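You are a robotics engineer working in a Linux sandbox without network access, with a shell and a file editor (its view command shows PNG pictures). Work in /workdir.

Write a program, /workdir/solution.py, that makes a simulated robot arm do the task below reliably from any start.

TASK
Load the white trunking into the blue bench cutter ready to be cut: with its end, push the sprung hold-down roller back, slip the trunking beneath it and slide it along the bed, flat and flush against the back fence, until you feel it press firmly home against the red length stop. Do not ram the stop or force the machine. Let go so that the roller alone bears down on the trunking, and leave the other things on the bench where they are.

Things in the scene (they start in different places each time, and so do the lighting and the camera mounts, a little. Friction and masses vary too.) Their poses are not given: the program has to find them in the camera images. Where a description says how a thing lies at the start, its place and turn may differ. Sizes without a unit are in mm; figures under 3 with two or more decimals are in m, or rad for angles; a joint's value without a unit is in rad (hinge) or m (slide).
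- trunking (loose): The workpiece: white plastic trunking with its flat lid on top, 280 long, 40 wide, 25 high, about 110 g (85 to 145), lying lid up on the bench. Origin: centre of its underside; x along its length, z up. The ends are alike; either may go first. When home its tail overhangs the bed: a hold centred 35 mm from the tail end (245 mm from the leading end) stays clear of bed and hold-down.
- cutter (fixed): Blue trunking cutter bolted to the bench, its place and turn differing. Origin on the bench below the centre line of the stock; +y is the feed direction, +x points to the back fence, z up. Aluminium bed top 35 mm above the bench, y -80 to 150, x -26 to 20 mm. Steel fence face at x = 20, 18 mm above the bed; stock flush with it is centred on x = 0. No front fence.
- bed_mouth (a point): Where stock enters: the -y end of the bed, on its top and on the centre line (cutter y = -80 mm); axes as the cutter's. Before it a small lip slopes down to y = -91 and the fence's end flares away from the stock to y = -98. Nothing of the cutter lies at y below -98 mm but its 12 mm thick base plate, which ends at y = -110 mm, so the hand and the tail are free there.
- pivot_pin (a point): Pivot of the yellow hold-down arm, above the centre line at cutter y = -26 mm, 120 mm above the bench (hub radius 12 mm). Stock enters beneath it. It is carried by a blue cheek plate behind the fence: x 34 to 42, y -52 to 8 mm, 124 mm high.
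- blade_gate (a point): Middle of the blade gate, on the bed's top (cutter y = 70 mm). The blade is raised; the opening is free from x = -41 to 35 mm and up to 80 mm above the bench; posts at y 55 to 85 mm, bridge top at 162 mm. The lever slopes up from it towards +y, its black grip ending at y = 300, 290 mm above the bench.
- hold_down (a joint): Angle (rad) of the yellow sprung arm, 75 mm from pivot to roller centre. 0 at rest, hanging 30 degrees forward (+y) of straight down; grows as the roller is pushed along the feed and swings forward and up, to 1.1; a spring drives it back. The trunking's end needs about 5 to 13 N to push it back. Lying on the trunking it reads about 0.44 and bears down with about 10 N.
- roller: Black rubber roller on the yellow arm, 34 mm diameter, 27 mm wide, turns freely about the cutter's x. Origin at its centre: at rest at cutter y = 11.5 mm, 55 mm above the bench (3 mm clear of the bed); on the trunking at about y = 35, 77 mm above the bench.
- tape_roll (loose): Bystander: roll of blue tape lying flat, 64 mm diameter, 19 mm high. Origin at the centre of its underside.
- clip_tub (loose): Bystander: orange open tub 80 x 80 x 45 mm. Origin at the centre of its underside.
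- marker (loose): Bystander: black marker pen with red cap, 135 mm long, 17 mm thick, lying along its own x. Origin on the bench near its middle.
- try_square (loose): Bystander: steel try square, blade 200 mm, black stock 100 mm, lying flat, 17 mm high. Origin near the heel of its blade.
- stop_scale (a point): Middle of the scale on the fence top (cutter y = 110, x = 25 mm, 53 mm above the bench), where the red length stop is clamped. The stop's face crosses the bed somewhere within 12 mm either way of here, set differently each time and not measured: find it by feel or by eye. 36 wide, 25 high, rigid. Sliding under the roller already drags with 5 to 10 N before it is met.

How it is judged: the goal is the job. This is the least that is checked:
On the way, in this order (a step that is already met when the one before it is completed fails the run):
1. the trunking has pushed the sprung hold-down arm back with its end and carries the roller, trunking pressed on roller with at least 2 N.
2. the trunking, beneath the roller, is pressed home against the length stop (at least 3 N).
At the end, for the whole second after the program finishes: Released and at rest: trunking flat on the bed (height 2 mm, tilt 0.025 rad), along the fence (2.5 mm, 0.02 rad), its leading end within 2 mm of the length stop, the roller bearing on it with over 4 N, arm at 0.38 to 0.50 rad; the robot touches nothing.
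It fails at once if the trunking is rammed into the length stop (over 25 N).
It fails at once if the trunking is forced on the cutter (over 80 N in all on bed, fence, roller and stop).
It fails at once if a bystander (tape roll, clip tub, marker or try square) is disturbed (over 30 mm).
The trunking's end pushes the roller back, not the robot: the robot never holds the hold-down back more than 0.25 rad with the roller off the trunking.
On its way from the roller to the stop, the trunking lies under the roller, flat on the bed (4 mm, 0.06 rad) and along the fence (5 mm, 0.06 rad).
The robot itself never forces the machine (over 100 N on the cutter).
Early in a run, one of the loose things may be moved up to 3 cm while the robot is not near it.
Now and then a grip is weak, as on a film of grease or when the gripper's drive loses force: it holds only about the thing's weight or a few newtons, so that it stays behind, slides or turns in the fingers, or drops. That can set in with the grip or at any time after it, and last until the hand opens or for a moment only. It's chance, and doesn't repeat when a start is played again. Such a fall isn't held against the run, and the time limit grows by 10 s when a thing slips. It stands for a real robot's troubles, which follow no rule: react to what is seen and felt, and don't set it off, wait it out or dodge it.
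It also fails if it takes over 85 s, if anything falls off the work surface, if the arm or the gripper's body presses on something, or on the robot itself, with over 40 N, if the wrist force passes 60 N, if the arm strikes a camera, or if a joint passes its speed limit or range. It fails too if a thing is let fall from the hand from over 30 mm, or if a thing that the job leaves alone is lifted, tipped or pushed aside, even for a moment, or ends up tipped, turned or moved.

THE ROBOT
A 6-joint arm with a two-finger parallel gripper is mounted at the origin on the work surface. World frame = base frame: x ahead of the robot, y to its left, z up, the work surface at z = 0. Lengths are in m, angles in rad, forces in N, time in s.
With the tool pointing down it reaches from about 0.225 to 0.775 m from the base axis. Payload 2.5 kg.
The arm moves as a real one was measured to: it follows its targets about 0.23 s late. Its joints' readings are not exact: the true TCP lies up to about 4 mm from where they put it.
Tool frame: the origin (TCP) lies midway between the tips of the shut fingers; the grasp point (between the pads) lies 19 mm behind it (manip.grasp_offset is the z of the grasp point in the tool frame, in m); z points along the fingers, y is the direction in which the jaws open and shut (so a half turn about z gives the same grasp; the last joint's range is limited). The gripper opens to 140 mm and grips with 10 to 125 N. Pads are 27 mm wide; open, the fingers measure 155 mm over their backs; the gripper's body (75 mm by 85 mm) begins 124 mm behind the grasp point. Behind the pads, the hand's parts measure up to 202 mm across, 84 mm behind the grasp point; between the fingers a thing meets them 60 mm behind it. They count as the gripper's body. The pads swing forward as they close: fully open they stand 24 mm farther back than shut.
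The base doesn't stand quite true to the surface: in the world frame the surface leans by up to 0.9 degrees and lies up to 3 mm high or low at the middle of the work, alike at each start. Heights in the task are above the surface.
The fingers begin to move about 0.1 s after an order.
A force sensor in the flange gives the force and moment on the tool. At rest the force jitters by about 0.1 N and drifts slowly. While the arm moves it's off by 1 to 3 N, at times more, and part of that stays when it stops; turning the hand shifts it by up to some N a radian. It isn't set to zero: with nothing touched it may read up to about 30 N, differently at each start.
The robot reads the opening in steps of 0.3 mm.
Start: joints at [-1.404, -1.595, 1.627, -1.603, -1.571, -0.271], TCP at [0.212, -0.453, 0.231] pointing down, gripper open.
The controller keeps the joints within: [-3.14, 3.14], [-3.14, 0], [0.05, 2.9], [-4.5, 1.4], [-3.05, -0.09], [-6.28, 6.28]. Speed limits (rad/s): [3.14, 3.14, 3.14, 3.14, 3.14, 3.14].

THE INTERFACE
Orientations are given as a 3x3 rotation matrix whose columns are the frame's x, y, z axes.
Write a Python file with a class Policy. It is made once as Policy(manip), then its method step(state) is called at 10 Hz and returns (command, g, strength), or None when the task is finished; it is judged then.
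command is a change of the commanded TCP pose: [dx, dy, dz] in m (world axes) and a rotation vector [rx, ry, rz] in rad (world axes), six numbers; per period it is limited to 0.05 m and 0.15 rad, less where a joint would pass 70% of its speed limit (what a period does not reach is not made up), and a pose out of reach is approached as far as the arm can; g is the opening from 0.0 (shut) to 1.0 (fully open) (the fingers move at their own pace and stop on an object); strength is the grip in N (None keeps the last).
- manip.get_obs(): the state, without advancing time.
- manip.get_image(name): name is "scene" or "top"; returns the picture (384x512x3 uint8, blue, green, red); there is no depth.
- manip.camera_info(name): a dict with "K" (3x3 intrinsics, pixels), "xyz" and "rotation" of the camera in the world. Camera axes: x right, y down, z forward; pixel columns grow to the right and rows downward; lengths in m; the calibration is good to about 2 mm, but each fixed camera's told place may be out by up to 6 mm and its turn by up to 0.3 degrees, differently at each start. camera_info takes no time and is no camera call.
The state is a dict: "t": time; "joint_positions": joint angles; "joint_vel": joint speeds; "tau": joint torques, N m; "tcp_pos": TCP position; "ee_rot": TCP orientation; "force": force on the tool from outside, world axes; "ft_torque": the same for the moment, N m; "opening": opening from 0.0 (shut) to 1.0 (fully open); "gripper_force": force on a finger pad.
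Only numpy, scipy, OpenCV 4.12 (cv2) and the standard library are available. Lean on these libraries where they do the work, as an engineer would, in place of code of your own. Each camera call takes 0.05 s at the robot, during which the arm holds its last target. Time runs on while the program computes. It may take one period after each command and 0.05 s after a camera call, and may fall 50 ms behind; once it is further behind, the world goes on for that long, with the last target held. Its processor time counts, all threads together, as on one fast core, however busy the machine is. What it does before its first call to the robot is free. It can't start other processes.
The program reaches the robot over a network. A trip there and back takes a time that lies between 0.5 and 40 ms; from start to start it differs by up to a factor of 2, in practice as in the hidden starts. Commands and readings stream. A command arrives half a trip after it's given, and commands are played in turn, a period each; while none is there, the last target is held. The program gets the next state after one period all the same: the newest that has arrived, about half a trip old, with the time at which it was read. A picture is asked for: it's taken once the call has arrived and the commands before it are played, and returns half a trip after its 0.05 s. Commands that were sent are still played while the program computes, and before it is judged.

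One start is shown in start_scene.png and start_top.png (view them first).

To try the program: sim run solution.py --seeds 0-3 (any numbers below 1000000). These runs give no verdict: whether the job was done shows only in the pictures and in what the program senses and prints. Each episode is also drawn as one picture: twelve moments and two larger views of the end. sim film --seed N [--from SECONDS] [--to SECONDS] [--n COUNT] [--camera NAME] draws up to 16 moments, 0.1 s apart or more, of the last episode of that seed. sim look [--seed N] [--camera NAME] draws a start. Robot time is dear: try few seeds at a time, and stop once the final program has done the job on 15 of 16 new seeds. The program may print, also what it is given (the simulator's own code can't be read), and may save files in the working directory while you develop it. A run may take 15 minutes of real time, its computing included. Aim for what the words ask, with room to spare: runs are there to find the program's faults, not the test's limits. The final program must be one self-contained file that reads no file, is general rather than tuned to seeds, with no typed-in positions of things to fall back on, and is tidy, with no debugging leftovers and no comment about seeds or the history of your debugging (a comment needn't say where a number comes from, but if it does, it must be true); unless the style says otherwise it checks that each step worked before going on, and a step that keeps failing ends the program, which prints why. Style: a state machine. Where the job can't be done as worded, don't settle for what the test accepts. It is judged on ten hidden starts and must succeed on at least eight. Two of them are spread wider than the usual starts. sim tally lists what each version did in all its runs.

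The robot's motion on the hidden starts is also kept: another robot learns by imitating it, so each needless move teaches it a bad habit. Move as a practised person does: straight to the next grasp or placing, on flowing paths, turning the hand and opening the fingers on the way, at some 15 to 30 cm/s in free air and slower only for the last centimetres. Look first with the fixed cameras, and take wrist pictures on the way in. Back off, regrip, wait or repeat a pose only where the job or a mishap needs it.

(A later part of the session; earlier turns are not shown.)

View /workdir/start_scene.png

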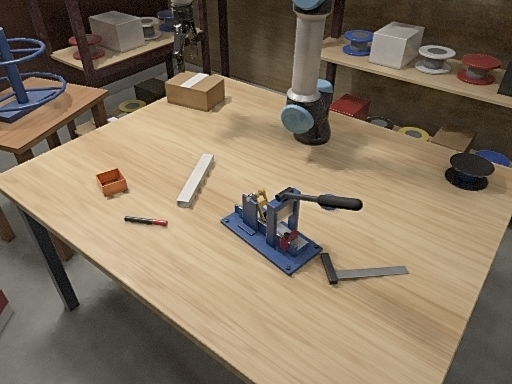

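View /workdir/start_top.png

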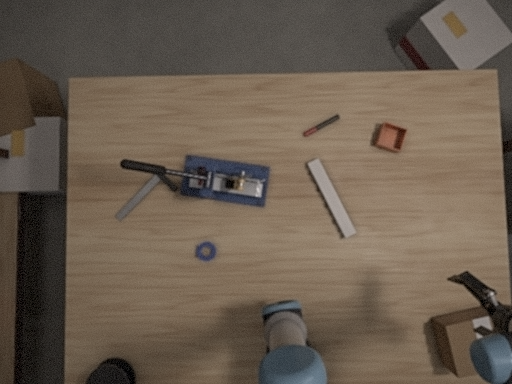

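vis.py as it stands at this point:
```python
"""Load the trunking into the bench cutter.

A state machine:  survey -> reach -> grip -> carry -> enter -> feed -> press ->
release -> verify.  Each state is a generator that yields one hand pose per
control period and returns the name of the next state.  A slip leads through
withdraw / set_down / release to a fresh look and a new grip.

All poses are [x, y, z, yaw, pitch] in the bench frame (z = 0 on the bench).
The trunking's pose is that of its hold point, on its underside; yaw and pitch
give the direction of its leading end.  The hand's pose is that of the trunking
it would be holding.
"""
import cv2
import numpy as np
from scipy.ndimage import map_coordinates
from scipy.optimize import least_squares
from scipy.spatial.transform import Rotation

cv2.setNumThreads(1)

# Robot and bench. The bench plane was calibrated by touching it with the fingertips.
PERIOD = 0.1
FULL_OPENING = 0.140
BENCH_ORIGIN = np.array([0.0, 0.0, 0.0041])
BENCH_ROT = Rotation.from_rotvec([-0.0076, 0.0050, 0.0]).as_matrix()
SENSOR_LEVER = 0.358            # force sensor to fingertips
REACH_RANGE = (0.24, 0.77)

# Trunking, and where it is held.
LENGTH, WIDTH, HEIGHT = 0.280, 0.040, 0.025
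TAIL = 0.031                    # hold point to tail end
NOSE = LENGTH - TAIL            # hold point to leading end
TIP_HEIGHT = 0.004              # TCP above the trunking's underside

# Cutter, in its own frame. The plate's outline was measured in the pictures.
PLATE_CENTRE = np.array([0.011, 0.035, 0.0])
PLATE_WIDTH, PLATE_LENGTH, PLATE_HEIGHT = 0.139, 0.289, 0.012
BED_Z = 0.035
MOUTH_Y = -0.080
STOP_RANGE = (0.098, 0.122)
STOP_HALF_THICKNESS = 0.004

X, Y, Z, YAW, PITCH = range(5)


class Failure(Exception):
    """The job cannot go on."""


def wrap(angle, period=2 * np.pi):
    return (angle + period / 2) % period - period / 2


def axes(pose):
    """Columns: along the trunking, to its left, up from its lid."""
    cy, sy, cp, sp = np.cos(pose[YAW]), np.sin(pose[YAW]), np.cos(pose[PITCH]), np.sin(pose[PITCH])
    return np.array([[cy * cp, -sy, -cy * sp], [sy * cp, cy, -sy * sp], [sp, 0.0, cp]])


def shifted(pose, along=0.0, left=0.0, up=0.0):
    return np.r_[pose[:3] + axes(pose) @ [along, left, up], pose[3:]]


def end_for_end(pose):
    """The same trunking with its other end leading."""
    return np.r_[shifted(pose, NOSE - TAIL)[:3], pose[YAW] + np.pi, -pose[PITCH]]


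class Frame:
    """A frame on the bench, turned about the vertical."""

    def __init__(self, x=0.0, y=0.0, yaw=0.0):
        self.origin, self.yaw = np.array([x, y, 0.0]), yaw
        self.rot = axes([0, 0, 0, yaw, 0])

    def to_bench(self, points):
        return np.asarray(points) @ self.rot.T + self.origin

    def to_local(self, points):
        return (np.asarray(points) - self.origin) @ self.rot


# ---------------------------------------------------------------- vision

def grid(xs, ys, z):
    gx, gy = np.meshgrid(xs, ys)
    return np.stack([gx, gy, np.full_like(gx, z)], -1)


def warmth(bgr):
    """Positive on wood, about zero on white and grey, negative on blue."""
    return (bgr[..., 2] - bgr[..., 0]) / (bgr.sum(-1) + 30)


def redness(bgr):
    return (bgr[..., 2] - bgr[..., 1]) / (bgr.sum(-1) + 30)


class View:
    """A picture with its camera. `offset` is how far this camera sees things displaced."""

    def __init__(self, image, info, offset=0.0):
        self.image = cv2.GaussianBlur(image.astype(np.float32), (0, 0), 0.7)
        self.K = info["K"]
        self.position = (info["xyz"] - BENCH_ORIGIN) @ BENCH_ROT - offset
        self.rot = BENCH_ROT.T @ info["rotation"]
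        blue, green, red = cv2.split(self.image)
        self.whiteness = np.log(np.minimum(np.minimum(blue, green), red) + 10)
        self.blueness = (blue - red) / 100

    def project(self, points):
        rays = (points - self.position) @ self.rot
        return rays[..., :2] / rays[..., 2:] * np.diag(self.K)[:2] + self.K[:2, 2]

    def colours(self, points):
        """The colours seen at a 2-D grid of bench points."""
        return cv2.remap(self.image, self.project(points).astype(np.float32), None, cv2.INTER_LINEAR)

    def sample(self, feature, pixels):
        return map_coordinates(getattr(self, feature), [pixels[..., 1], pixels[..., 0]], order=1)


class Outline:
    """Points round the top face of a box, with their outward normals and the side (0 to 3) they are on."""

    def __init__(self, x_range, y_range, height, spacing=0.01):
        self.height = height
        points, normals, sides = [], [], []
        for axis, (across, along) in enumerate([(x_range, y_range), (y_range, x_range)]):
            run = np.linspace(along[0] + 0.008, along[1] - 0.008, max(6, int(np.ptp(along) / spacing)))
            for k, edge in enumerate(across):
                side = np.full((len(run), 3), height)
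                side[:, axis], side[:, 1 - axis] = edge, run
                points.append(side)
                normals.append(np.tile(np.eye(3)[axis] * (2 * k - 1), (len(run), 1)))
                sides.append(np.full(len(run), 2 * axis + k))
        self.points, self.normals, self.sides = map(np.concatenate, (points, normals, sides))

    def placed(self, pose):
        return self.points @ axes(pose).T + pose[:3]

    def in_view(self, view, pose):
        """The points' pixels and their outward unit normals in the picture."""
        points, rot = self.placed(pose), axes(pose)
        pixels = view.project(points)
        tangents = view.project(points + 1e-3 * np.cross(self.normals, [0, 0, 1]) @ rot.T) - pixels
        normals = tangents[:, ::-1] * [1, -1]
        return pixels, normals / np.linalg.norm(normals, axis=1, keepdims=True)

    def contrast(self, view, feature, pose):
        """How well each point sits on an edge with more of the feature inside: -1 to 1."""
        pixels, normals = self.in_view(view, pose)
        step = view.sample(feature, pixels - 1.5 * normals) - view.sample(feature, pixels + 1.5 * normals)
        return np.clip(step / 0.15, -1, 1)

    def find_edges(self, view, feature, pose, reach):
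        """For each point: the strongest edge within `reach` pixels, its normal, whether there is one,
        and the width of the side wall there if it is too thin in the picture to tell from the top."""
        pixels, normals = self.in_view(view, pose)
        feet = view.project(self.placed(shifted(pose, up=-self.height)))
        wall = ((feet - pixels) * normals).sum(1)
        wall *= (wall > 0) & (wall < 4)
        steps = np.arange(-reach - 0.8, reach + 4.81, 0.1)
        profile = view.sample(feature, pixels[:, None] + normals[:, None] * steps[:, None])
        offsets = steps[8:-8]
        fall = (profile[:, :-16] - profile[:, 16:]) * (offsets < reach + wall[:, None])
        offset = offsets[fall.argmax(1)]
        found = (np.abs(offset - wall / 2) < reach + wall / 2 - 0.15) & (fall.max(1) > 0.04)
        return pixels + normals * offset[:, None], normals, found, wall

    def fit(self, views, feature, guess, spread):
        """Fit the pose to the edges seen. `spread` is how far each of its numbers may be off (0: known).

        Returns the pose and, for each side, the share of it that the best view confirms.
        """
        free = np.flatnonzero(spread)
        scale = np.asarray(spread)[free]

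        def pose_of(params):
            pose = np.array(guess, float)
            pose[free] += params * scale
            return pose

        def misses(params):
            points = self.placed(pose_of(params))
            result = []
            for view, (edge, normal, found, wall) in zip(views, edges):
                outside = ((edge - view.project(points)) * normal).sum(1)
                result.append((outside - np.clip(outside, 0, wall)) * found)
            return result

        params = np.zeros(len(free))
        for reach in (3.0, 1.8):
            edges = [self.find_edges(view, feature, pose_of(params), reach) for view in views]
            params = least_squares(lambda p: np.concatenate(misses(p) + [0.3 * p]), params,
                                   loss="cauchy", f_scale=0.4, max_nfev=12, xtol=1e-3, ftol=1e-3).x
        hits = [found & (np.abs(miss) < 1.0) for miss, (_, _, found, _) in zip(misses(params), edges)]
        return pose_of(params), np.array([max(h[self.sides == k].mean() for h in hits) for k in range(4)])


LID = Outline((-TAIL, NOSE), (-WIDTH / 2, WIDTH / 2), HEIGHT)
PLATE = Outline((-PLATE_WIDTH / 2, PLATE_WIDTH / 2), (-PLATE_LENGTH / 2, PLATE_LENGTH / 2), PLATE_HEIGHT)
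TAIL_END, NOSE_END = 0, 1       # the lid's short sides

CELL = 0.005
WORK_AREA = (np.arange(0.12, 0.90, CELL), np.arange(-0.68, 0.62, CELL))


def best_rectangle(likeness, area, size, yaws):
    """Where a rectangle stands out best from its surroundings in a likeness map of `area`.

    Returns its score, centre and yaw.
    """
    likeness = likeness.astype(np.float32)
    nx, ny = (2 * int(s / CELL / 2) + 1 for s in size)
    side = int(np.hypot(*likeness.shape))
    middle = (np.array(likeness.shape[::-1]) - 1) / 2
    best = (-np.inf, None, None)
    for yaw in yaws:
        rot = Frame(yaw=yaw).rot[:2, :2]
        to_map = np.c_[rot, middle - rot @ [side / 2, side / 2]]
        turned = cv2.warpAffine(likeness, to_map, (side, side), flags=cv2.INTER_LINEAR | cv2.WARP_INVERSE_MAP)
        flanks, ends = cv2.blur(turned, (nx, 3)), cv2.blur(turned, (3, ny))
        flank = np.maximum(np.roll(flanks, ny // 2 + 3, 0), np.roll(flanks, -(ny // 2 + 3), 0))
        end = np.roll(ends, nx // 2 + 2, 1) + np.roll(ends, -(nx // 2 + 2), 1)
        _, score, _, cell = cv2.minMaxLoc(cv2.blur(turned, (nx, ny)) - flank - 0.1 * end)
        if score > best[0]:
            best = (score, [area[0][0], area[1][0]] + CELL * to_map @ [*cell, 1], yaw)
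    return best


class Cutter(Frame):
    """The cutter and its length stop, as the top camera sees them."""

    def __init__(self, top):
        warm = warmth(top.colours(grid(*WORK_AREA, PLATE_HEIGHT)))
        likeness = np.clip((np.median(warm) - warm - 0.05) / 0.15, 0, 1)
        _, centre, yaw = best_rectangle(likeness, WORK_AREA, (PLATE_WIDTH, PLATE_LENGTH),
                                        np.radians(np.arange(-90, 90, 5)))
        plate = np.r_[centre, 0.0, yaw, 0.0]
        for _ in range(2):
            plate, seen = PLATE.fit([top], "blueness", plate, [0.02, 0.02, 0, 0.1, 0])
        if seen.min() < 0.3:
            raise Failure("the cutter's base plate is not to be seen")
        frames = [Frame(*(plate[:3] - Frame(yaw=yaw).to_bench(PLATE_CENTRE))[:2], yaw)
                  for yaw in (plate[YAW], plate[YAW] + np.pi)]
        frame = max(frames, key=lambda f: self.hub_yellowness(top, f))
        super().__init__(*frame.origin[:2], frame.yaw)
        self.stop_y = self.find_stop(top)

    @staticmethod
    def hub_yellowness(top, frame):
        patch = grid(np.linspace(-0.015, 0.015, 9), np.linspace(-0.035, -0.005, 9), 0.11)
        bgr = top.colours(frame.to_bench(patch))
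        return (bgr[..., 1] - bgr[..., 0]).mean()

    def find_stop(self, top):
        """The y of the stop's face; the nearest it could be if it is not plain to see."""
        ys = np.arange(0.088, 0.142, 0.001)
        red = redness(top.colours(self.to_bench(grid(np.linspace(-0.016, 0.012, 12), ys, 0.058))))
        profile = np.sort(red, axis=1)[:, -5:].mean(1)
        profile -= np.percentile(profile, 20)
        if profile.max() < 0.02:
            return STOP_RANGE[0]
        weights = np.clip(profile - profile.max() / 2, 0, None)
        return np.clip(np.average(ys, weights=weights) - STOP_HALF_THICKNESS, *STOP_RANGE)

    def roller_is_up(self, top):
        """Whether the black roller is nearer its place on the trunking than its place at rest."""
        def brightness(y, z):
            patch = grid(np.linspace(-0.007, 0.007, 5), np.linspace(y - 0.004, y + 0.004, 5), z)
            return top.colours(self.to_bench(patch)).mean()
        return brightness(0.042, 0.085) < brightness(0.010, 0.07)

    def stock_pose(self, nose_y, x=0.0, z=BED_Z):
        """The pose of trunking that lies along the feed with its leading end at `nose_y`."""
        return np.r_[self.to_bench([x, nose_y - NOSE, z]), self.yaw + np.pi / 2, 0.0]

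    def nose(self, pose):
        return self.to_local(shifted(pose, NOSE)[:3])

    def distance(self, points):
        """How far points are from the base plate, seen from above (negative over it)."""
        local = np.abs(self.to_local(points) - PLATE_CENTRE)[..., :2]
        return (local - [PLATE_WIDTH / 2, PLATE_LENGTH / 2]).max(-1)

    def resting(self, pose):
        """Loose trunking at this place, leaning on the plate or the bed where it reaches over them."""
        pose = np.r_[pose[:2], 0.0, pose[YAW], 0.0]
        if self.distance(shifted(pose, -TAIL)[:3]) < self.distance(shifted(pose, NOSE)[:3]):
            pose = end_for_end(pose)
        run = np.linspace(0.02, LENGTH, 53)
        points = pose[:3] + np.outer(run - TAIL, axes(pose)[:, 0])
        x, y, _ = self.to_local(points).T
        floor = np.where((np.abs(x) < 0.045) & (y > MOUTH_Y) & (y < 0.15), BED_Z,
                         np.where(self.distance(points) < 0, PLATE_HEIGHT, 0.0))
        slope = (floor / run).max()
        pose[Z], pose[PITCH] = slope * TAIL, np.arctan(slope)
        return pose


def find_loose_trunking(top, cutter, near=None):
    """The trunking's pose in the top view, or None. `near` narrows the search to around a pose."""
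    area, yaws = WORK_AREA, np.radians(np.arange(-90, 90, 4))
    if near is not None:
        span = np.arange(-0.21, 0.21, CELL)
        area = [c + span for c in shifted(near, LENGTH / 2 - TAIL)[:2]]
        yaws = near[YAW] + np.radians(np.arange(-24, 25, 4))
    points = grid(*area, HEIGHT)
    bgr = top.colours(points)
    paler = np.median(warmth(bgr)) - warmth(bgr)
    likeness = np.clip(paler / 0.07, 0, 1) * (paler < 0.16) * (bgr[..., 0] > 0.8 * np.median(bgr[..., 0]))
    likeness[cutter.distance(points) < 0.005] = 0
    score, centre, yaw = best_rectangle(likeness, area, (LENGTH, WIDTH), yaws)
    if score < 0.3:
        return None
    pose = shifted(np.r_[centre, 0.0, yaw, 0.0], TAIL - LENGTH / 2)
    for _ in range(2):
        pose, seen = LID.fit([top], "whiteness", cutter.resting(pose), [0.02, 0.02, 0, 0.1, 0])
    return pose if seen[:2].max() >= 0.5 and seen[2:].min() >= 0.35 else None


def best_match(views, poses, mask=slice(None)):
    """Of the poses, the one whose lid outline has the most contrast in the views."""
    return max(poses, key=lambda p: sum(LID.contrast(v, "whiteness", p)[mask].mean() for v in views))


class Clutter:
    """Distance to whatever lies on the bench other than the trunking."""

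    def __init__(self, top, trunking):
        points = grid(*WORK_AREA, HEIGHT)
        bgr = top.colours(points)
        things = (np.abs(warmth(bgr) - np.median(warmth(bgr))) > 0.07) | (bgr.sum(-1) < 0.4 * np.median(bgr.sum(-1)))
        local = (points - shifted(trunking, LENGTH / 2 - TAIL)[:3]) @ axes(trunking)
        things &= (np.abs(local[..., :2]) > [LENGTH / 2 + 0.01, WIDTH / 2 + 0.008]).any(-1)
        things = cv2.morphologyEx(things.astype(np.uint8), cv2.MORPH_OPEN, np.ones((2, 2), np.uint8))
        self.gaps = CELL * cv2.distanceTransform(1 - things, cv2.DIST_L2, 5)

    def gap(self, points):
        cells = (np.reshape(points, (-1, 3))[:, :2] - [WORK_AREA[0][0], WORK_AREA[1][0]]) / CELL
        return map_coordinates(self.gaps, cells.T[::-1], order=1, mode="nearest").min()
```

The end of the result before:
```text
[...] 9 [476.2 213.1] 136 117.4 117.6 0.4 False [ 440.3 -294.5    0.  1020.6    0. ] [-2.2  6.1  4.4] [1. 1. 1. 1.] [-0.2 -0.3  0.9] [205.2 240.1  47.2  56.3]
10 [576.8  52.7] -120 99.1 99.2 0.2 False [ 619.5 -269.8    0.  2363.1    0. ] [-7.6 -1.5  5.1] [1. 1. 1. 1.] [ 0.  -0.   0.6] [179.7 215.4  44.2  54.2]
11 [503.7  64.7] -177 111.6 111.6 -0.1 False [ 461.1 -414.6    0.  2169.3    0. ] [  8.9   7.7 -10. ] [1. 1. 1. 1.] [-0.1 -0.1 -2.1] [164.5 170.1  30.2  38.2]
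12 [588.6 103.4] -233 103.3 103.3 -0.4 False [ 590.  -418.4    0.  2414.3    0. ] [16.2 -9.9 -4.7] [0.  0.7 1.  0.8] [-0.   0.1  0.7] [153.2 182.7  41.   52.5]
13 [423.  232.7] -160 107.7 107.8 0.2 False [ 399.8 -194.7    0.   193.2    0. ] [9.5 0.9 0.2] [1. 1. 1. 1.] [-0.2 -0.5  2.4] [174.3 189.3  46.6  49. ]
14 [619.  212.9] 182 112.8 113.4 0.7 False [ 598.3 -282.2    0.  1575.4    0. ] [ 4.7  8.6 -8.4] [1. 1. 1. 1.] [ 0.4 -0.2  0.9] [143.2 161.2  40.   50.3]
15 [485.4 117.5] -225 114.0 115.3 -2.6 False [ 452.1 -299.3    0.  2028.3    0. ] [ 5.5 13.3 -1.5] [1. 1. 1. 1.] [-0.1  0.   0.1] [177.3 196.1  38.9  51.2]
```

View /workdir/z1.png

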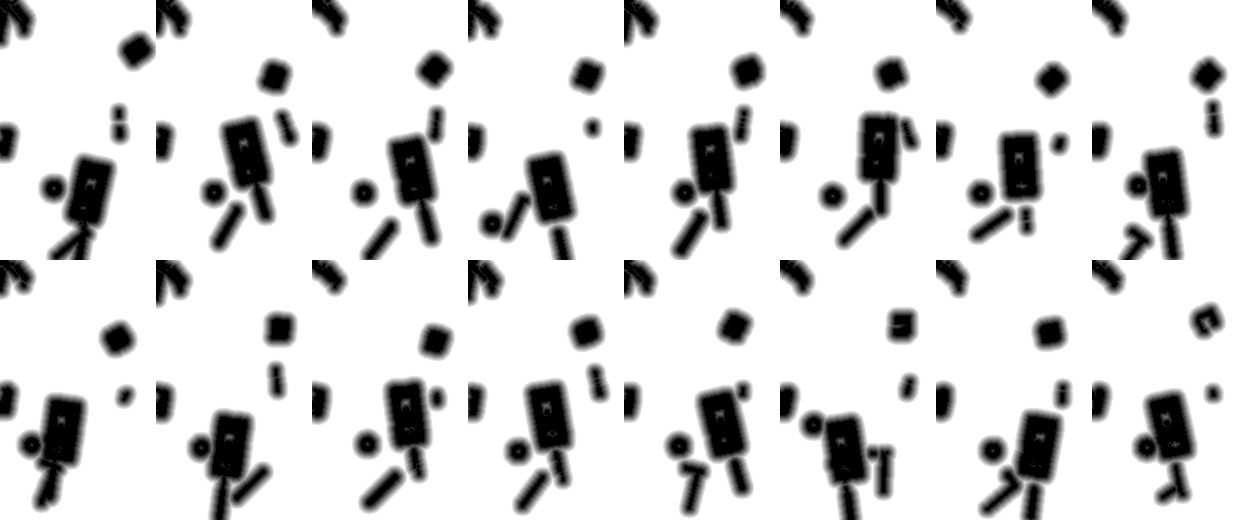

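```bash
cd /workdir; sed -i 's/< 0.4 \* np.median/< 0.5 * np.median/' vis.py; cat > ctl.py <<'E'


# ---------------------------------------------------------------- motion

def ease(u):
    u = np.clip(u, 0.0, 1.0)
    return u * u * (3 - 2 * u)


def blend(start, legs):
    """One pose per period along overlapping legs, each (change of pose, start time, duration)."""
    end = max(begin + duration for _, begin, duration in legs)
    times = np.arange(1, np.ceil(end / PERIOD - 1e-6) + 1) * PERIOD
    return start + sum(np.outer(ease((times - begin) / duration), change) for change, begin, duration in legs)


def rise(height):
    return np.array([0.0, 0.0, height, 0.0, 0.0])


def level_part(change):
    return change * [1, 1, 0, 1, 1]


def travel_time(change):
    return max(np.linalg.norm(change[:3]) / 0.19, abs(change[YAW]) / 0.85, 0.6)


def descent_path(start, goal):
    """Sweep over and down to a grip, keeping the fingertips above the bystanders until they are over it."""
    change = goal - start
    across = travel_time(level_part(change))
    us = np.linspace(0, 1, 50)
    share = max(np.interp(1 - 0.055 / max(-change[Z], 0.056), ease(us), us), 0.3)
    down = max(across / share, -change[Z] / 0.14)
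    return blend(start, [(level_part(change), 0.0, down * share), (rise(change[Z]), 0.0, down)])


def body_points(path):
    """Points along the trunking's centre line at each pose of a path."""
    return np.array([[shifted(pose, along)[:3] for along in np.linspace(-TAIL, NOSE, 12)] for pose in path])


def carry_path(start, goal, cutter, clutter):
    """Lift and swing to `goal`, bowing away from the cutter and rising over clutter as far as needed."""
    change = goal - start
    change[YAW] = wrap(change[YAW])
    for bow in np.arange(0.0, 0.3, 0.02):
        back = np.r_[-bow * cutter.rot[:, Y], 0.0, 0.0]
        time = max(travel_time(change), (np.linalg.norm(change[:2]) + bow) / 0.19)
        legs = [(level_part(change), 0.35, time), (back, 0.35, time / 2), (-back, 0.35 + time / 2, time / 2)]
        points = body_points(blend(start, legs))
        if cutter.distance(points).min() > min(cutter.distance(points[0]).min(), 0.008) - 0.002:
            break
    hop = 0.0 if clutter.gap(points[cutter.distance(points) > 0.06]) > 0.025 else 0.028
    return blend(start, legs + [(rise(change[Z] + hop), 0.0, 0.6), (rise(-hop), time - 0.2, 0.55)])


# ---------------------------------------------------------------- the job

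GRIP_FORCE = 70.0
APPROACH_OPENING = 0.068
ENTRY_Y = -0.122                # the leading end before it goes in
ENTRY_GAP = 0.003               # clearance from fence and bed on the way in
ROLLER_Y = (-0.0055, 0.035)     # the leading end as it meets the roller and as the roller tops it
HAND_LIMIT_Y = -0.116           # any farther and the pads would meet the fence
MAX_GRIPS = 5


class Policy:
    def __init__(self, manip):
        self.manip = manip
        self.state = None
        self.flip = 1.0             # whether the tool's x points to the leading end or to the tail
        self.target = None          # commanded hand pose
        self.sent = None            # the same as TCP position and rotation
        self.opening = FULL_OPENING
        self.offsets = {"top": np.zeros(3), "scene": np.zeros(3)}
        self.cutter = None
        self.grips = 0
        self.machine = self.run()

    def step(self, state):
        self.state = state
        if self.sent is None:
            self.sent = state["tcp_pos"], state["ee_rot"]
            self.target = self.hand()
        pose = next(self.machine, None)
        if pose is None:
            return None
        self.target = np.array(pose)
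        position = BENCH_ROT @ shifted(pose, up=TIP_HEIGHT)[:3] + BENCH_ORIGIN
        rot = BENCH_ROT @ axes(pose) * [self.flip, -self.flip, -1]
        command = np.r_[position - self.sent[0], Rotation.from_matrix(rot @ self.sent[1].T).as_rotvec()]
        self.sent = position, rot
        return command, self.opening / FULL_OPENING, GRIP_FORCE

    def run(self):
        name = "survey"
        try:
            while name != "done":
                self.say(name)
                name = yield from getattr(self, name)()
        except Failure as failure:
            self.say(f"giving up in {name}: {failure}")

    def say(self, text):
        print(f"{self.state['t']:5.1f} s  {text}")

    # ---- senses

    def hand(self, state=None):
        """The measured hand pose."""
        state = state or self.state
        rot = BENCH_ROT.T @ state["ee_rot"]
        along = self.flip * rot[:, 0]
        position = (state["tcp_pos"] - BENCH_ORIGIN) @ BENCH_ROT + TIP_HEIGHT * rot[:, 2]
        yaw = np.arctan2(along[Y], along[X])
        if self.target is not None:
            yaw = self.target[YAW] + wrap(yaw - self.target[YAW])
        return np.r_[position, yaw, np.arcsin(along[Z])]

    def wrench(self):
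        """Force and moment at the sensor, in the cutter's axes, not zeroed."""
        rot = BENCH_ROT @ self.cutter.rot
        return np.r_[self.state["force"] @ rot, self.state["ft_torque"] @ rot]

    def gap(self):
        return self.state["opening"] * FULL_OPENING

    def look(self, camera):
        return View(self.manip.get_image(camera), self.manip.camera_info(camera), self.offsets[camera])

    def settle(self, tolerance=0.0015):
        for _ in range(12):
            if np.linalg.norm((self.hand() - self.target)[:3]) < tolerance:
                return
            yield self.target

    # ---- states

    def survey(self):
        top, scene = self.look("top"), self.look("scene")
        self.cutter = Cutter(top)
        pose = find_loose_trunking(top, self.cutter)
        if pose is None:
            raise Failure("the trunking is not to be seen")
        shifts = np.arange(-0.018, 0.019, 0.006)
        other = best_match([scene], [pose + [dx, dy, 0, 0, 0] for dx in shifts for dy in shifts])
        other, seen = LID.fit([scene], "whiteness", other, [0.02, 0.02, 0, 0.02, 0])
        self.offsets["scene"] = (shifted(other, 0.11) - shifted(pose, 0.11))[:3]
        print(self.offsets, seen, self.cutter.origin, self.cutter.yaw, self.cutter.stop_y)
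        self.clutter = Clutter(top, pose)
        self.stock = min(pose, end_for_end(pose), key=lambda p: abs(wrap(p[YAW] - self.cutter.yaw - np.pi / 2)))
        return "reach"
        yield

    def reach(self):
        if abs(wrap(self.stock[YAW] - self.target[YAW])) > np.pi / 2:
            self.flip, self.target = -self.flip, self.target * [1, 1, 1, 1, -1] + [0, 0, 0, np.pi, 0]
        self.stock[YAW] = self.target[YAW] + wrap(self.stock[YAW] - self.target[YAW])
        self.opening = APPROACH_OPENING
        looked = False
        for pose in descent_path(self.target, self.stock + np.r_[0.4 * self.offsets["scene"], 0, 0]):
            yield pose
            if not looked and pose[Z] < 0.06:
                looked = True
                p = find_loose_trunking(self.look("top"), self.cutter, self.stock)
                print("relook", p, self.stock, self.hand())
                self.look("scene")
        yield from self.settle()
        return "grip"

    def grip(self):
        self.opening = 0.0
        for _ in range(6):
            yield self.target
        return "carry"

    def carry(self):
        goal = self.cutter.stock_pose(ENTRY_Y, -ENTRY_GAP, BED_Z + ENTRY_GAP + 0.001)
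        for k, pose in enumerate(carry_path(self.target, goal, self.cutter, self.clutter)):
            yield pose
            if k % 4 == 3:
                self.look("scene")
        yield from self.settle()
        top, scene = self.look("top"), self.look("scene")
        hand = self.hand(self.manip.get_obs())
        seen_at, seen = LID.fit([top], "whiteness", hand, [0.02, 0.02, 0, 0.02, 0])
        seen_at, seen = LID.fit([top], "whiteness", seen_at, [0.02, 0.02, 0, 0.02, 0])
        print("held", (seen_at - hand) * 1e3, seen)
        q, seen = LID.fit([scene], "whiteness", seen_at, [0, 0, 0.01, 0, 0.1])
        print("scene", (q - seen_at) * 1e3, seen)
        turn = Frame(yaw=hand[YAW] - seen_at[YAW])
        origin = hand[:3] + turn.to_bench(self.cutter.origin - seen_at[:3])
        self.bed = Frame(*origin[:2], self.cutter.yaw + turn.yaw)
        return "enter"

    def enter(self):
        pose_at = lambda p: np.r_[self.bed.to_bench(p - [0, NOSE, 0]), self.target[YAW] + wrap(self.bed.yaw + np.pi / 2 - self.target[YAW]), 0]
        nose = np.array([-ENTRY_GAP, -0.075, BED_Z + ENTRY_GAP + 0.001])
        for pose in blend(self.target, [(pose_at(nose) - self.target, 0, 1.0)]):
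            yield pose
        zero = self.wrench()
        touch = [False, False]
        drag = []
        while nose[Y] < 0.13:
            w = self.wrench() - zero
            at = self.bed.to_local(shifted(self.hand(), NOSE)[:3])
            print("%.1f" % self.state["t"], (nose * 1e3).round(1), (at * 1e3).round(1), w[:3].round(1), w[3:].round(2), "%.1f %.1f" % (self.gap() * 1e3, self.state["gripper_force"]))
            fence = w[4] / SENSOR_LEVER
            nose[X] += np.clip(0.0001 * (2.5 - fence), -0.0003, 0.0003) * (1 if nose[Y] < -0.005 else 0.3)
            nose[Z] -= np.clip(0.00012 * (2.0 - w[2]), -0.0002, 0.0003) * (1 if nose[Y] < -0.005 else 0.0)
            slow = nose[Y] > self.cutter.stop_y - 0.007
            nose[Y] += 0.0004 if slow else 0.002 if nose[Y] < -0.005 else 0.003
            if not slow:
                drag.append(-w[1])
            elif -w[1] > np.median(drag[-8:]) + 6:
                break
            yield pose_at(nose)
        for _ in range(5):
            yield self.target
            print((self.bed.to_local(shifted(self.hand(), NOSE)[:3])*1e3).round(1), (self.wrench() - zero).round(2))
        self.opening = APPROACH_OPENING
        for _ in range(4):
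            yield self.target
        for pose in blend(self.target, [(rise(0.1), 0, 0.8)]):
            yield pose
        yield from self.settle()
        self.look("top"), self.look("scene")
        return "done"
E
cat > hook.py <<'E'


import pickle as _pk, time as _tm
np.set_printoptions(precision=3, suppress=True, linewidth=200)
class _M:
    def __init__(s, m): s.m=m; s.pics=[]; s.p=None
    def __getattr__(s,k): return getattr(s.m,k)
    def get_image(s,n):
        im=s.m.get_image(n); s.pics.append((n,im,s.m.camera_info(n),s.p.hand(s.m.get_obs()),s.m.get_obs()['t'],s.p.state['t'])); return im
_P=Policy
class Policy(_P):
    def __init__(s,m):
        s.mm=_M(m); s.mm.p=s; s.log=[]; _P.__init__(s,s.mm)
    def step(s,st):
        r=_P.step(s,st); s.log.append((st,s.target.copy(),s.hand()))
        if r is None:
            n='/workdir/logs/run%d.pkl'%_tm.time_ns(); print(n)
            _pk.dump(dict(log=s.log,pics=s.mm.pics,off=s.offsets),open(n,'wb'))
        return r
E
cat vis.py ctl.py hook.py > dev.py; sim run dev.py --seeds 0
```

```text
seed 0: ran (22.58 s, 0.09 s of it while the program computed)
  peaks (forces smoothed over 0.04 s; joint_speed as a share of its limit): {'wrist_N': 39.02, 'joint_speed': 0.34}
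  printed:
      0.0 s  survey
    {'top': array([0., 0., 0.]), 'scene': array([0.   , 0.003, 0.   ])} [1. 1. 1. 1.] [0.548 0.051 0.   ] -0.24463958134794878 0.11779530368329595
      0.0 s  reach
    relook [ 0.599 -0.372  0.     2.845  0.   ] [ 0.599 -0.372  0.     2.848  0.   ] [ 0.582 -0.375  0.079  2.81   0.   ]
      3.7 s  grip
      4.3 s  carry
    held [ 2.338  2.625  0.    11.255  0.   ] [0.667 1.    0.964 1.   ]
    scene [ 0.     0.    -0.664  0.     8.832] [0.    1.    0.893 0.964]
      7.1 s  enter
    8.2 [ -3. -75.  39.] [ -3.2 -82.5  39. ] [0. 0. 0.] [0. 0. 0.] 36.8 70.6
    8.3 [ -2.8 -73.   38.8] [ -3.2 -78.9  38.9] [ 0.5 -0.2 -0.1] [-0.02 -0.01  0.03] 36.8 70.6
    8.4 [ -2.5 -71.   38.5] [ -3.  -76.3  38.9] [ 0.3 -0.3 -0.1] [-0.04  0.01 -0.  ] 36.8 70.6
    8.5 [ -2.2 -69.   38.3] [ -2.8 -74.   38.7] [ 0.3 -0.  -0.6] [-0.05  0.    0.01] 36.8 70.6
    8.6 [ -2. -67.  38.] [ -2.6 -72.   38.5] [ 0.7 -1.2 -0.7] [-0.07  0.04  0.04] 36.8 70.5
    8.7 [ -1.8 -65.   37.7] [ -2.5 -69.9  38.2] [ 0.4 -0.7  0.1] [-0.12  0.15  0.12] 36.8 70.5
    8.8 [ -1.6 -63.   37.4] [ -2.3 -68.   38. ] [-0.5 -0.4 -1.1] [-0.2   0.28  0.21] 36.8 70.5
    8.9 [ -1.4 -61.   37.1] [ -2.1 -66.   37.7] [-0.8 -1.1 -0. ] [-0.27  0.39  0.28] 36.8 70.6
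    9.0 [ -1.2 -59.   36.9] [ -1.9 -64.   37.4] [-1.1 -1.5  0. ] [-0.34  0.51  0.34] 36.8 70.6
    9.1 [ -1.1 -57.   36.7] [ -1.8 -62.   37.1] [-1.5 -2.1 -0.4] [-0.41  0.61  0.4 ] 36.8 70.7
    9.2 [ -1.1 -55.   36.4] [ -1.7 -60.   36.8] [-1.5 -2.3 -0.3] [-0.44  0.71  0.46] 36.8 70.7
    9.3 [ -1.  -53.   36.1] [ -1.6 -58.   36.5] [-1.6 -1.7 -0.3] [-0.48  0.77  0.49] 36.8 70.7
    9.4 [ -1.  -51.   35.8] [ -1.5 -56.1  36.2] [-1.7 -1.9 -0.3] [-0.54  0.82  0.55] 36.8 70.7
    9.5 [ -0.9 -49.   35.5] [ -1.5 -54.1  35.9] [-2.  -2.1 -0.8] [-0.56  0.88  0.57] 36.8 70.8
    9.6 [ -0.9 -47.   35.2] [ -1.5 -52.1  35.7] [-1.5 -2.1 -0. ] [-0.59  0.92  0.58] 36.8 70.8
    9.7 [ -1. -45.  35.] [ -1.5 -50.1  35.4] [-2.4 -2.6 -0.6] [-0.61  0.93  0.58] 36.8 70.8
    9.8 [ -1.  -43.   34.7] [ -1.5 -48.1  35.1] [-1.8 -2.4 -0.2] [-0.66  0.98  0.6 ] 36.8 70.8
    9.9 [ -1.  -41.   34.4] [ -1.4 -46.1  34.8] [-2.3 -2.5  0.5] [-0.65  0.99  0.62] 36.8 70.8
    10.0 [ -1.  -39.   34.3] [ -1.4 -44.1  34.6] [-3.  -2.9  0.4] [-0.68  1.03  0.6 ] 36.8 70.9
    10.1 [ -1.1 -37.   34.1] [ -1.4 -42.2  34.3] [-1.6 -2.7  0.8] [-0.66  1.03  0.63] 36.8 70.9
    10.2 [ -1.1 -35.   33.9] [ -1.5 -40.2  34.1] [-2.7 -3.1  1. ] [-0.66  1.03  0.62] 36.8 70.9
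    10.3 [ -1.1 -33.   33.8] [ -1.5 -38.2  33.9] [-2.2 -3.8  1.3] [-0.67  1.05  0.62] 36.8 71.0
    10.4 [ -1.2 -31.   33.7] [ -1.5 -36.2  33.8] [-2.5 -3.2  2. ] [-0.67  1.05  0.62] 36.8 71.0
    10.5 [ -1.2 -29.   33.7] [ -1.5 -34.2  33.7] [-2.4 -3.2  1.5] [-0.65  1.06  0.62] 36.8 71.0
    10.6 [ -1.3 -27.   33.7] [ -1.6 -32.2  33.6] [-2.1 -3.6  2. ] [-0.67  1.05  0.6 ] 36.8 71.0
    10.7 [ -1.3 -25.   33.7] [ -1.6 -30.2  33.5] [-2.1 -3.6  2.9] [-0.66  1.02  0.57] 36.8 71.0
    10.8 [ -1.3 -23.   33.8] [ -1.6 -28.2  33.5] [-2.4 -4.   2.1] [-0.67  1.02  0.58] 36.8 71.0
    10.9 [ -1.4 -21.   33.8] [ -1.6 -26.3  33.5] [-1.7 -3.4  2. ] [-0.65  1.01  0.57] 36.8 71.0
    11.0 [ -1.4 -19.   33.8] [ -1.6 -24.3  33.6] [-1.8 -3.5  1.7] [-0.66  0.99  0.56] 36.8 71.0
    11.1 [ -1.4 -17.   33.8] [ -1.6 -22.2  33.6] [-2.7 -4.2  1.5] [-0.67  1.01  0.55] 36.8 71.0
    11.2 [ -1.5 -15.   33.7] [ -1.7 -20.2  33.6] [-3.  -3.2  0.7] [-0.68  0.98  0.53] 36.8 71.0
    11.3 [ -1.5 -13.   33.5] [ -1.7 -18.3  33.6] [-2.7 -4.2  1.7] [-0.66  0.99  0.51] 36.8 71.0
    11.4 [ -1.5 -11.   33.5] [ -1.7 -16.3  33.5] [-2.2 -4.4  1.6] [-0.68  1.    0.53] 36.8 71.0
    11.5 [-1.5 -9.  33.5] [ -1.8 -14.3  33.4] [-2.3 -3.7  2. ] [-0.69  1.01  0.52] 36.8 71.0
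    11.6 [-1.6 -7.  33.4] [ -1.8 -12.3  33.4] [-2.5 -4.   2.5] [-0.7   1.01  0.53] 36.8 71.0
    11.7 [-1.6 -5.  33.5] [ -1.8 -10.3  33.3] [-2.  -4.1  2.8] [-0.71  0.99  0.51] 36.8 71.0
    11.8 [-1.6 -2.  33.5] [-1.8 -8.3 33.3] [-1.9 -4.3  2.4] [-0.73  0.99  0.51] 36.8 71.0
    11.9 [-1.6  1.  33.5] [-1.8 -6.1 33.3] [-1.1 -3.9  3. ] [-0.73  1.    0.52] 36.8 71.1
    12.0 [-1.6  4.  33.5] [-1.8 -3.5 33.3] [-1.8 -4.6  2.1] [-0.75  1.03  0.5 ] 36.8 71.1
    12.1 [-1.6  7.  33.5] [-1.7 -1.4 33.1] [ -2.1 -10.5   3. ] [-2.86  1.18  0.62] 36.8 71.1
    12.2 [-1.7 10.  33.5] [-1.7  1.3 33. ] [ -2.9 -11.1   3.1] [-3.02  1.19  0.64] 36.8 71.1
    12.3 [-1.7 13.  33.5] [-1.7  4.2 33. ] [ -2.8 -11.4   2.7] [-3.26  1.24  0.67] 36.8 71.1
    12.4 [-1.7 16.  33.5] [-1.7  7.1 33. ] [ -3.9 -12.4   3.1] [-3.56  1.29  0.68] 36.8 71.2
    12.5 [-1.8 19.  33.5] [-1.7  9.9 32.9] [ -2.7 -13.1   3.7] [-3.88  1.31  0.73] 36.8 71.3
    12.6 [-1.8 22.  33.5] [-1.6 12.7 32.9] [ -3.1 -14.5   5.3] [-4.22  1.39  0.75] 36.8 71.4
    12.7 [-1.8 25.  33.5] [-1.6 15.6 32.9] [ -3.5 -15.8   5.2] [-4.51  1.47  0.76] 36.8 71.5
    12.8 [-1.9 28.  33.5] [-1.6 18.4 32.9] [ -3.3 -16.5   6.1] [-4.76  1.53  0.82] 36.8 71.6
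    12.9 [-1.9 31.  33.5] [-1.6 21.3 32.9] [ -3.5 -17.7   7.2] [-5.    1.59  0.82] 36.8 71.7
    13.0 [-2.  34.  33.5] [-1.6 24.2 32.9] [ -2.7 -18.1   8.2] [-5.18  1.68  0.85] 36.8 71.8
    13.1 [-2.1 37.  33.5] [-1.6 27.1 33. ] [ -3.9 -17.9   9.6] [-5.3   1.75  0.87] 36.8 71.9
    13.2 [-2.1 40.  33.5] [-1.6 30.1 33. ] [ -3.9 -18.8  10.8] [-5.46  1.79  0.9 ] 36.8 72.0
    13.3 [-2.2 43.  33.5] [-1.5 33.  33. ] [ -3.7 -19.5  11.5] [-5.56  1.89  0.9 ] 36.8 72.1
    13.4 [-2.3 46.  33.5] [-1.5 35.9 33.1] [ -4.5 -18.4  13. ] [-5.59  1.96  0.92] 36.8 72.3
    13.5 [-2.4 49.  33.5] [-1.6 38.9 33.1] [ -5.  -18.   14.3] [-5.61  2.01  0.94] 36.8 72.4
    13.6 [-2.5 52.  33.5] [-1.6 41.9 33.2] [ -4.4 -18.7  14.3] [-5.64  2.02  0.94] 36.8 72.5
    13.7 [-2.6 55.  33.5] [-1.6 44.9 33.2] [ -4.3 -18.7  14.8] [-5.66  1.96  0.94] 36.8 72.5
    13.8 [-2.6 58.  33.5] [-1.6 47.9 33.3] [ -3.8 -19.4  15.4] [-5.66  1.94  0.93] 36.8 72.6
    13.9 [-2.7 61.  33.5] [-1.7 50.9 33.3] [ -4.5 -19.4  15.7] [-5.67  1.89  0.94] 36.8 72.6
    14.0 [-2.8 64.  33.5] [-1.8 53.9 33.3] [ -4.1 -18.9  16.5] [-5.7   1.85  0.94] 36.8 72.6
    14.1 [-2.9 67.  33.5] [-1.8 56.9 33.3] [ -3.3 -19.3  16.9] [-5.73  1.81  0.94] 36.8 72.7
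    14.2 [-3.  70.  33.5] [-1.8 59.8 33.4] [ -3.3 -19.4  16.9] [-5.77  1.79  0.92] 36.8 72.7
    14.3 [-3.  73.  33.5] [-1.9 62.8 33.4] [ -3.8 -19.2  17.7] [-5.79  1.78  0.95] 36.8 72.7
    14.4 [-3.1 76.  33.5] [-1.9 65.8 33.4] [ -3.  -19.3  17.9] [-5.88  1.75  0.95] 36.8 72.8
    14.5 [-3.2 79.  33.5] [-1.9 68.8 33.4] [ -3.4 -19.3  18.5] [-5.92  1.74  0.95] 36.8 72.8
    14.6 [-3.3 82.  33.5] [-2.  71.8 33.4] [ -3.1 -20.2  18.5] [-5.99  1.74  0.95] 36.8 72.8
    14.7 [-3.3 85.  33.5] [-2.  74.8 33.4] [ -3.2 -20.3  19. ] [-6.03  1.77  0.96] 36.8 72.9
    14.8 [-3.4 88.  33.5] [-2.  77.7 33.5] [ -3.4 -20.1  19.8] [-6.12  1.75  0.95] 36.8 72.9
    14.9 [-3.5 91.  33.5] [-2.1 80.7 33.5] [ -2.8 -21.   19.5] [-6.19  1.76  0.96] 36.8 73.0
    15.0 [-3.6 94.  33.5] [-2.1 83.6 33.5] [ -3.7 -21.1  19.9] [-6.27  1.79  0.96] 36.8 73.0
    15.1 [-3.6 97.  33.5] [-2.1 86.6 33.5] [ -3.4 -20.7  21.2] [-6.36  1.79  0.97] 36.8 73.1
    15.2 [ -3.7 100.   33.5] [-2.2 89.6 33.6] [ -3.1 -21.1  21.4] [-6.45  1.79  0.97] 36.8 73.1
    15.3 [ -3.8 103.   33.5] [-2.2 92.6 33.6] [ -3.2 -21.7  21.8] [-6.55  1.81  0.96] 36.8 73.2
    15.4 [ -3.9 106.   33.5] [-2.2 95.5 33.6] [ -3.8 -22.1  22.6] [-6.63  1.81  0.99] 36.8 73.2
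    15.5 [ -3.9 109.   33.5] [-2.2 98.5 33.6] [ -3.9 -22.4  22.8] [-6.72  1.83  0.97] 36.8 73.3
    15.6 [ -4.  112.   33.5] [ -2.3 101.5  33.6] [ -1.9 -21.9  23.7] [-6.77  1.81  0.98] 36.8 73.3
    15.7 [ -4.1 112.4  33.5] [ -2.3 104.4  33.6] [ -2.4 -21.4  23.9] [-6.82  1.82  0.96] 36.8 73.3
    15.8 [ -4.2 112.8  33.5] [ -2.4 106.8  33.6] [ -3.  -21.9  23.7] [-6.84  1.8   0.95] 36.8 73.3
    15.9 [ -4.2 113.2  33.5] [ -2.5 108.2  33.6] [ -3.  -21.9  23.4] [-6.87  1.75  0.93] 36.8 73.3
    16.0 [ -4.3 113.6  33.5] [ -2.5 109.1  33.6] [ -3.  -21.9  23.5] [-6.91  1.69  0.92] 36.8 73.3
    16.1 [ -4.4 114.   33.5] [ -2.5 109.7  33.7] [ -2.5 -21.9  23.3] [-6.93  1.61  0.91] 36.8 73.3
    16.2 [ -4.4 114.4  33.5] [ -2.6 110.1  33.6] [ -2.4 -22.2  23.4] [-6.93  1.54  0.88] 36.8 73.3
    16.3 [ -4.5 114.8  33.5] [ -2.6 110.5  33.6] [ -2.5 -22.1  23.3] [-6.95  1.49  0.86] 36.8 73.2
    16.4 [ -4.5 115.2  33.5] [ -2.7 110.9  33.7] [ -2.1 -22.8  23.3] [-6.96  1.45  0.82] 36.8 73.2
    16.5 [ -4.6 115.6  33.5] [ -2.7 111.4  33.7] [ -2.2 -22.   23.5] [-6.97  1.4   0.84] 36.8 73.2
    16.6 [ -4.6 116.   33.5] [ -2.7 111.8  33.7] [ -1.8 -22.4  23.2] [-6.98  1.38  0.81] 36.8 73.2
    16.7 [ -4.7 116.4  33.5] [ -2.8 112.2  33.6] [ -2.  -21.7  23.2] [-6.98  1.38  0.82] 36.8 73.2
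    16.8 [ -4.7 116.8  33.5] [ -2.8 112.6  33.6] [ -1.4 -22.1  22.8] [-6.98  1.35  0.78] 36.8 73.1
    16.9 [ -4.7 117.2  33.5] [ -2.8 112.9  33.7] [ -1.5 -22.4  22.9] [-7.01  1.32  0.76] 36.8 73.1
    17.0 [ -4.8 117.6  33.5] [ -2.8 113.3  33.7] [ -1.3 -22.4  22.9] [-7.03  1.29  0.75] 36.8 73.1
    17.1 [ -4.8 118.   33.5] [ -2.9 113.7  33.7] [ -1.2 -22.4  23.3] [-7.04  1.26  0.74] 36.8 73.1
    17.2 [ -4.8 118.4  33.5] [ -2.9 114.1  33.7] [ -1.1 -22.5  22.8] [-7.03  1.25  0.74] 36.8 73.1
    17.3 [ -4.9 118.8  33.5] [ -2.9 114.5  33.7] [ -0.9 -22.8  22.8] [-7.06  1.25  0.72] 36.8 73.1
    17.4 [ -4.9 119.2  33.5] [ -3.  114.9  33.7] [ -1.2 -23.   22.4] [-7.07  1.25  0.72] 36.8 73.1
    17.5 [ -4.9 119.6  33.5] [ -3.  115.3  33.7] [ -1.2 -22.9  22.7] [-7.07  1.24  0.69] 36.8 73.1
    17.6 [ -5.  120.   33.5] [ -3.  115.7  33.7] [ -1.1 -23.   22.3] [-7.07  1.21  0.7 ] 36.8 73.1
    17.7 [ -5.  120.4  33.5] [ -3.  116.1  33.7] [ -1.9 -22.5  22.3] [-7.08  1.2   0.69] 36.8 73.0
    17.8 [ -5.  120.8  33.5] [ -3.1 116.5  33.7] [ -1.4 -23.1  22.8] [-7.08  1.19  0.67] 36.8 73.0
    17.9 [ -5.  121.2  33.5] [ -3.1 116.9  33.7] [ -1.2 -22.6  22.7] [-7.09  1.19  0.67] 36.8 73.0
    18.0 [ -5.1 121.6  33.5] [ -3.1 117.3  33.7] [ -1.4 -22.8  22.4] [-7.1   1.16  0.67] 36.8 73.0
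    18.1 [ -5.1 122.   33.5] [ -3.1 117.7  33.7] [ -0.7 -22.5  22.9] [-7.09  1.14  0.65] 36.8 73.0
    18.2 [ -5.1 122.4  33.5] [ -3.1 118.1  33.7] [ -0.8 -23.1  22.8] [-7.08  1.15  0.66] 36.8 73.0
    18.3 [ -5.1 122.8  33.5] [ -3.1 118.5  33.7] [ -0.5 -23.2  22.8] [-7.12  1.13  0.64] 36.8 73.0
    18.4 [ -5.2 123.2  33.5] [ -3.2 118.9  33.7] [ -0.8 -23.   22.8] [-7.1   1.13  0.65] 36.8 73.0
    18.5 [ -5.2 123.6  33.5] [ -3.2 119.3  33.7] [ -0.6 -23.1  23.1] [-7.1   1.11  0.64] 36.8 73.0
    18.6 [ -5.2 124.   33.5] [ -3.2 119.7  33.7] [ -0.8 -23.   23.2] [-7.1   1.09  0.63] 36.8 73.0
    18.7 [ -5.2 124.4  33.5] [ -3.2 120.1  33.7] [ -0.7 -22.9  23.1] [-7.1   1.09  0.64] 36.8 73.0
    18.8 [ -5.2 124.8  33.5] [ -3.2 120.5  33.7] [ -0.9 -22.4  22.9] [-7.11  1.09  0.63] 36.8 73.0
    18.9 [ -5.2 125.2  33.5] [ -3.2 120.7  33.6] [ -0.6 -25.5  22.3] [-7.97  1.07  0.68] 36.8 73.0
    19.0 [ -5.3 125.6  33.5] [ -3.2 120.8  33.4] [ -0.3 -28.4  22.1] [-8.75  1.05  0.7 ] 36.8 73.0
    [ -3.1 120.8  33.3] [ -0.26 -30.34  22.06  -9.49   1.04   0.72]
    [ -3.1 120.9  33.1] [ -0.37 -31.67  21.63  -9.96   1.05   0.74]
    [ -3.1 120.9  33.1] [ -0.38 -32.61  21.41 -10.2    1.06   0.76]
    [ -3.1 120.9  33.1] [ -0.37 -33.15  21.89 -10.29   1.04   0.74]
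    [ -3.1 120.9  33. ] [ -0.46 -33.04  21.82 -10.34   1.08   0.75]
    /workdir/logs/run1799215857144182473.pkl
seed 0 drawn, picture: /workdir/pics/film_20_0.png
1 run
```

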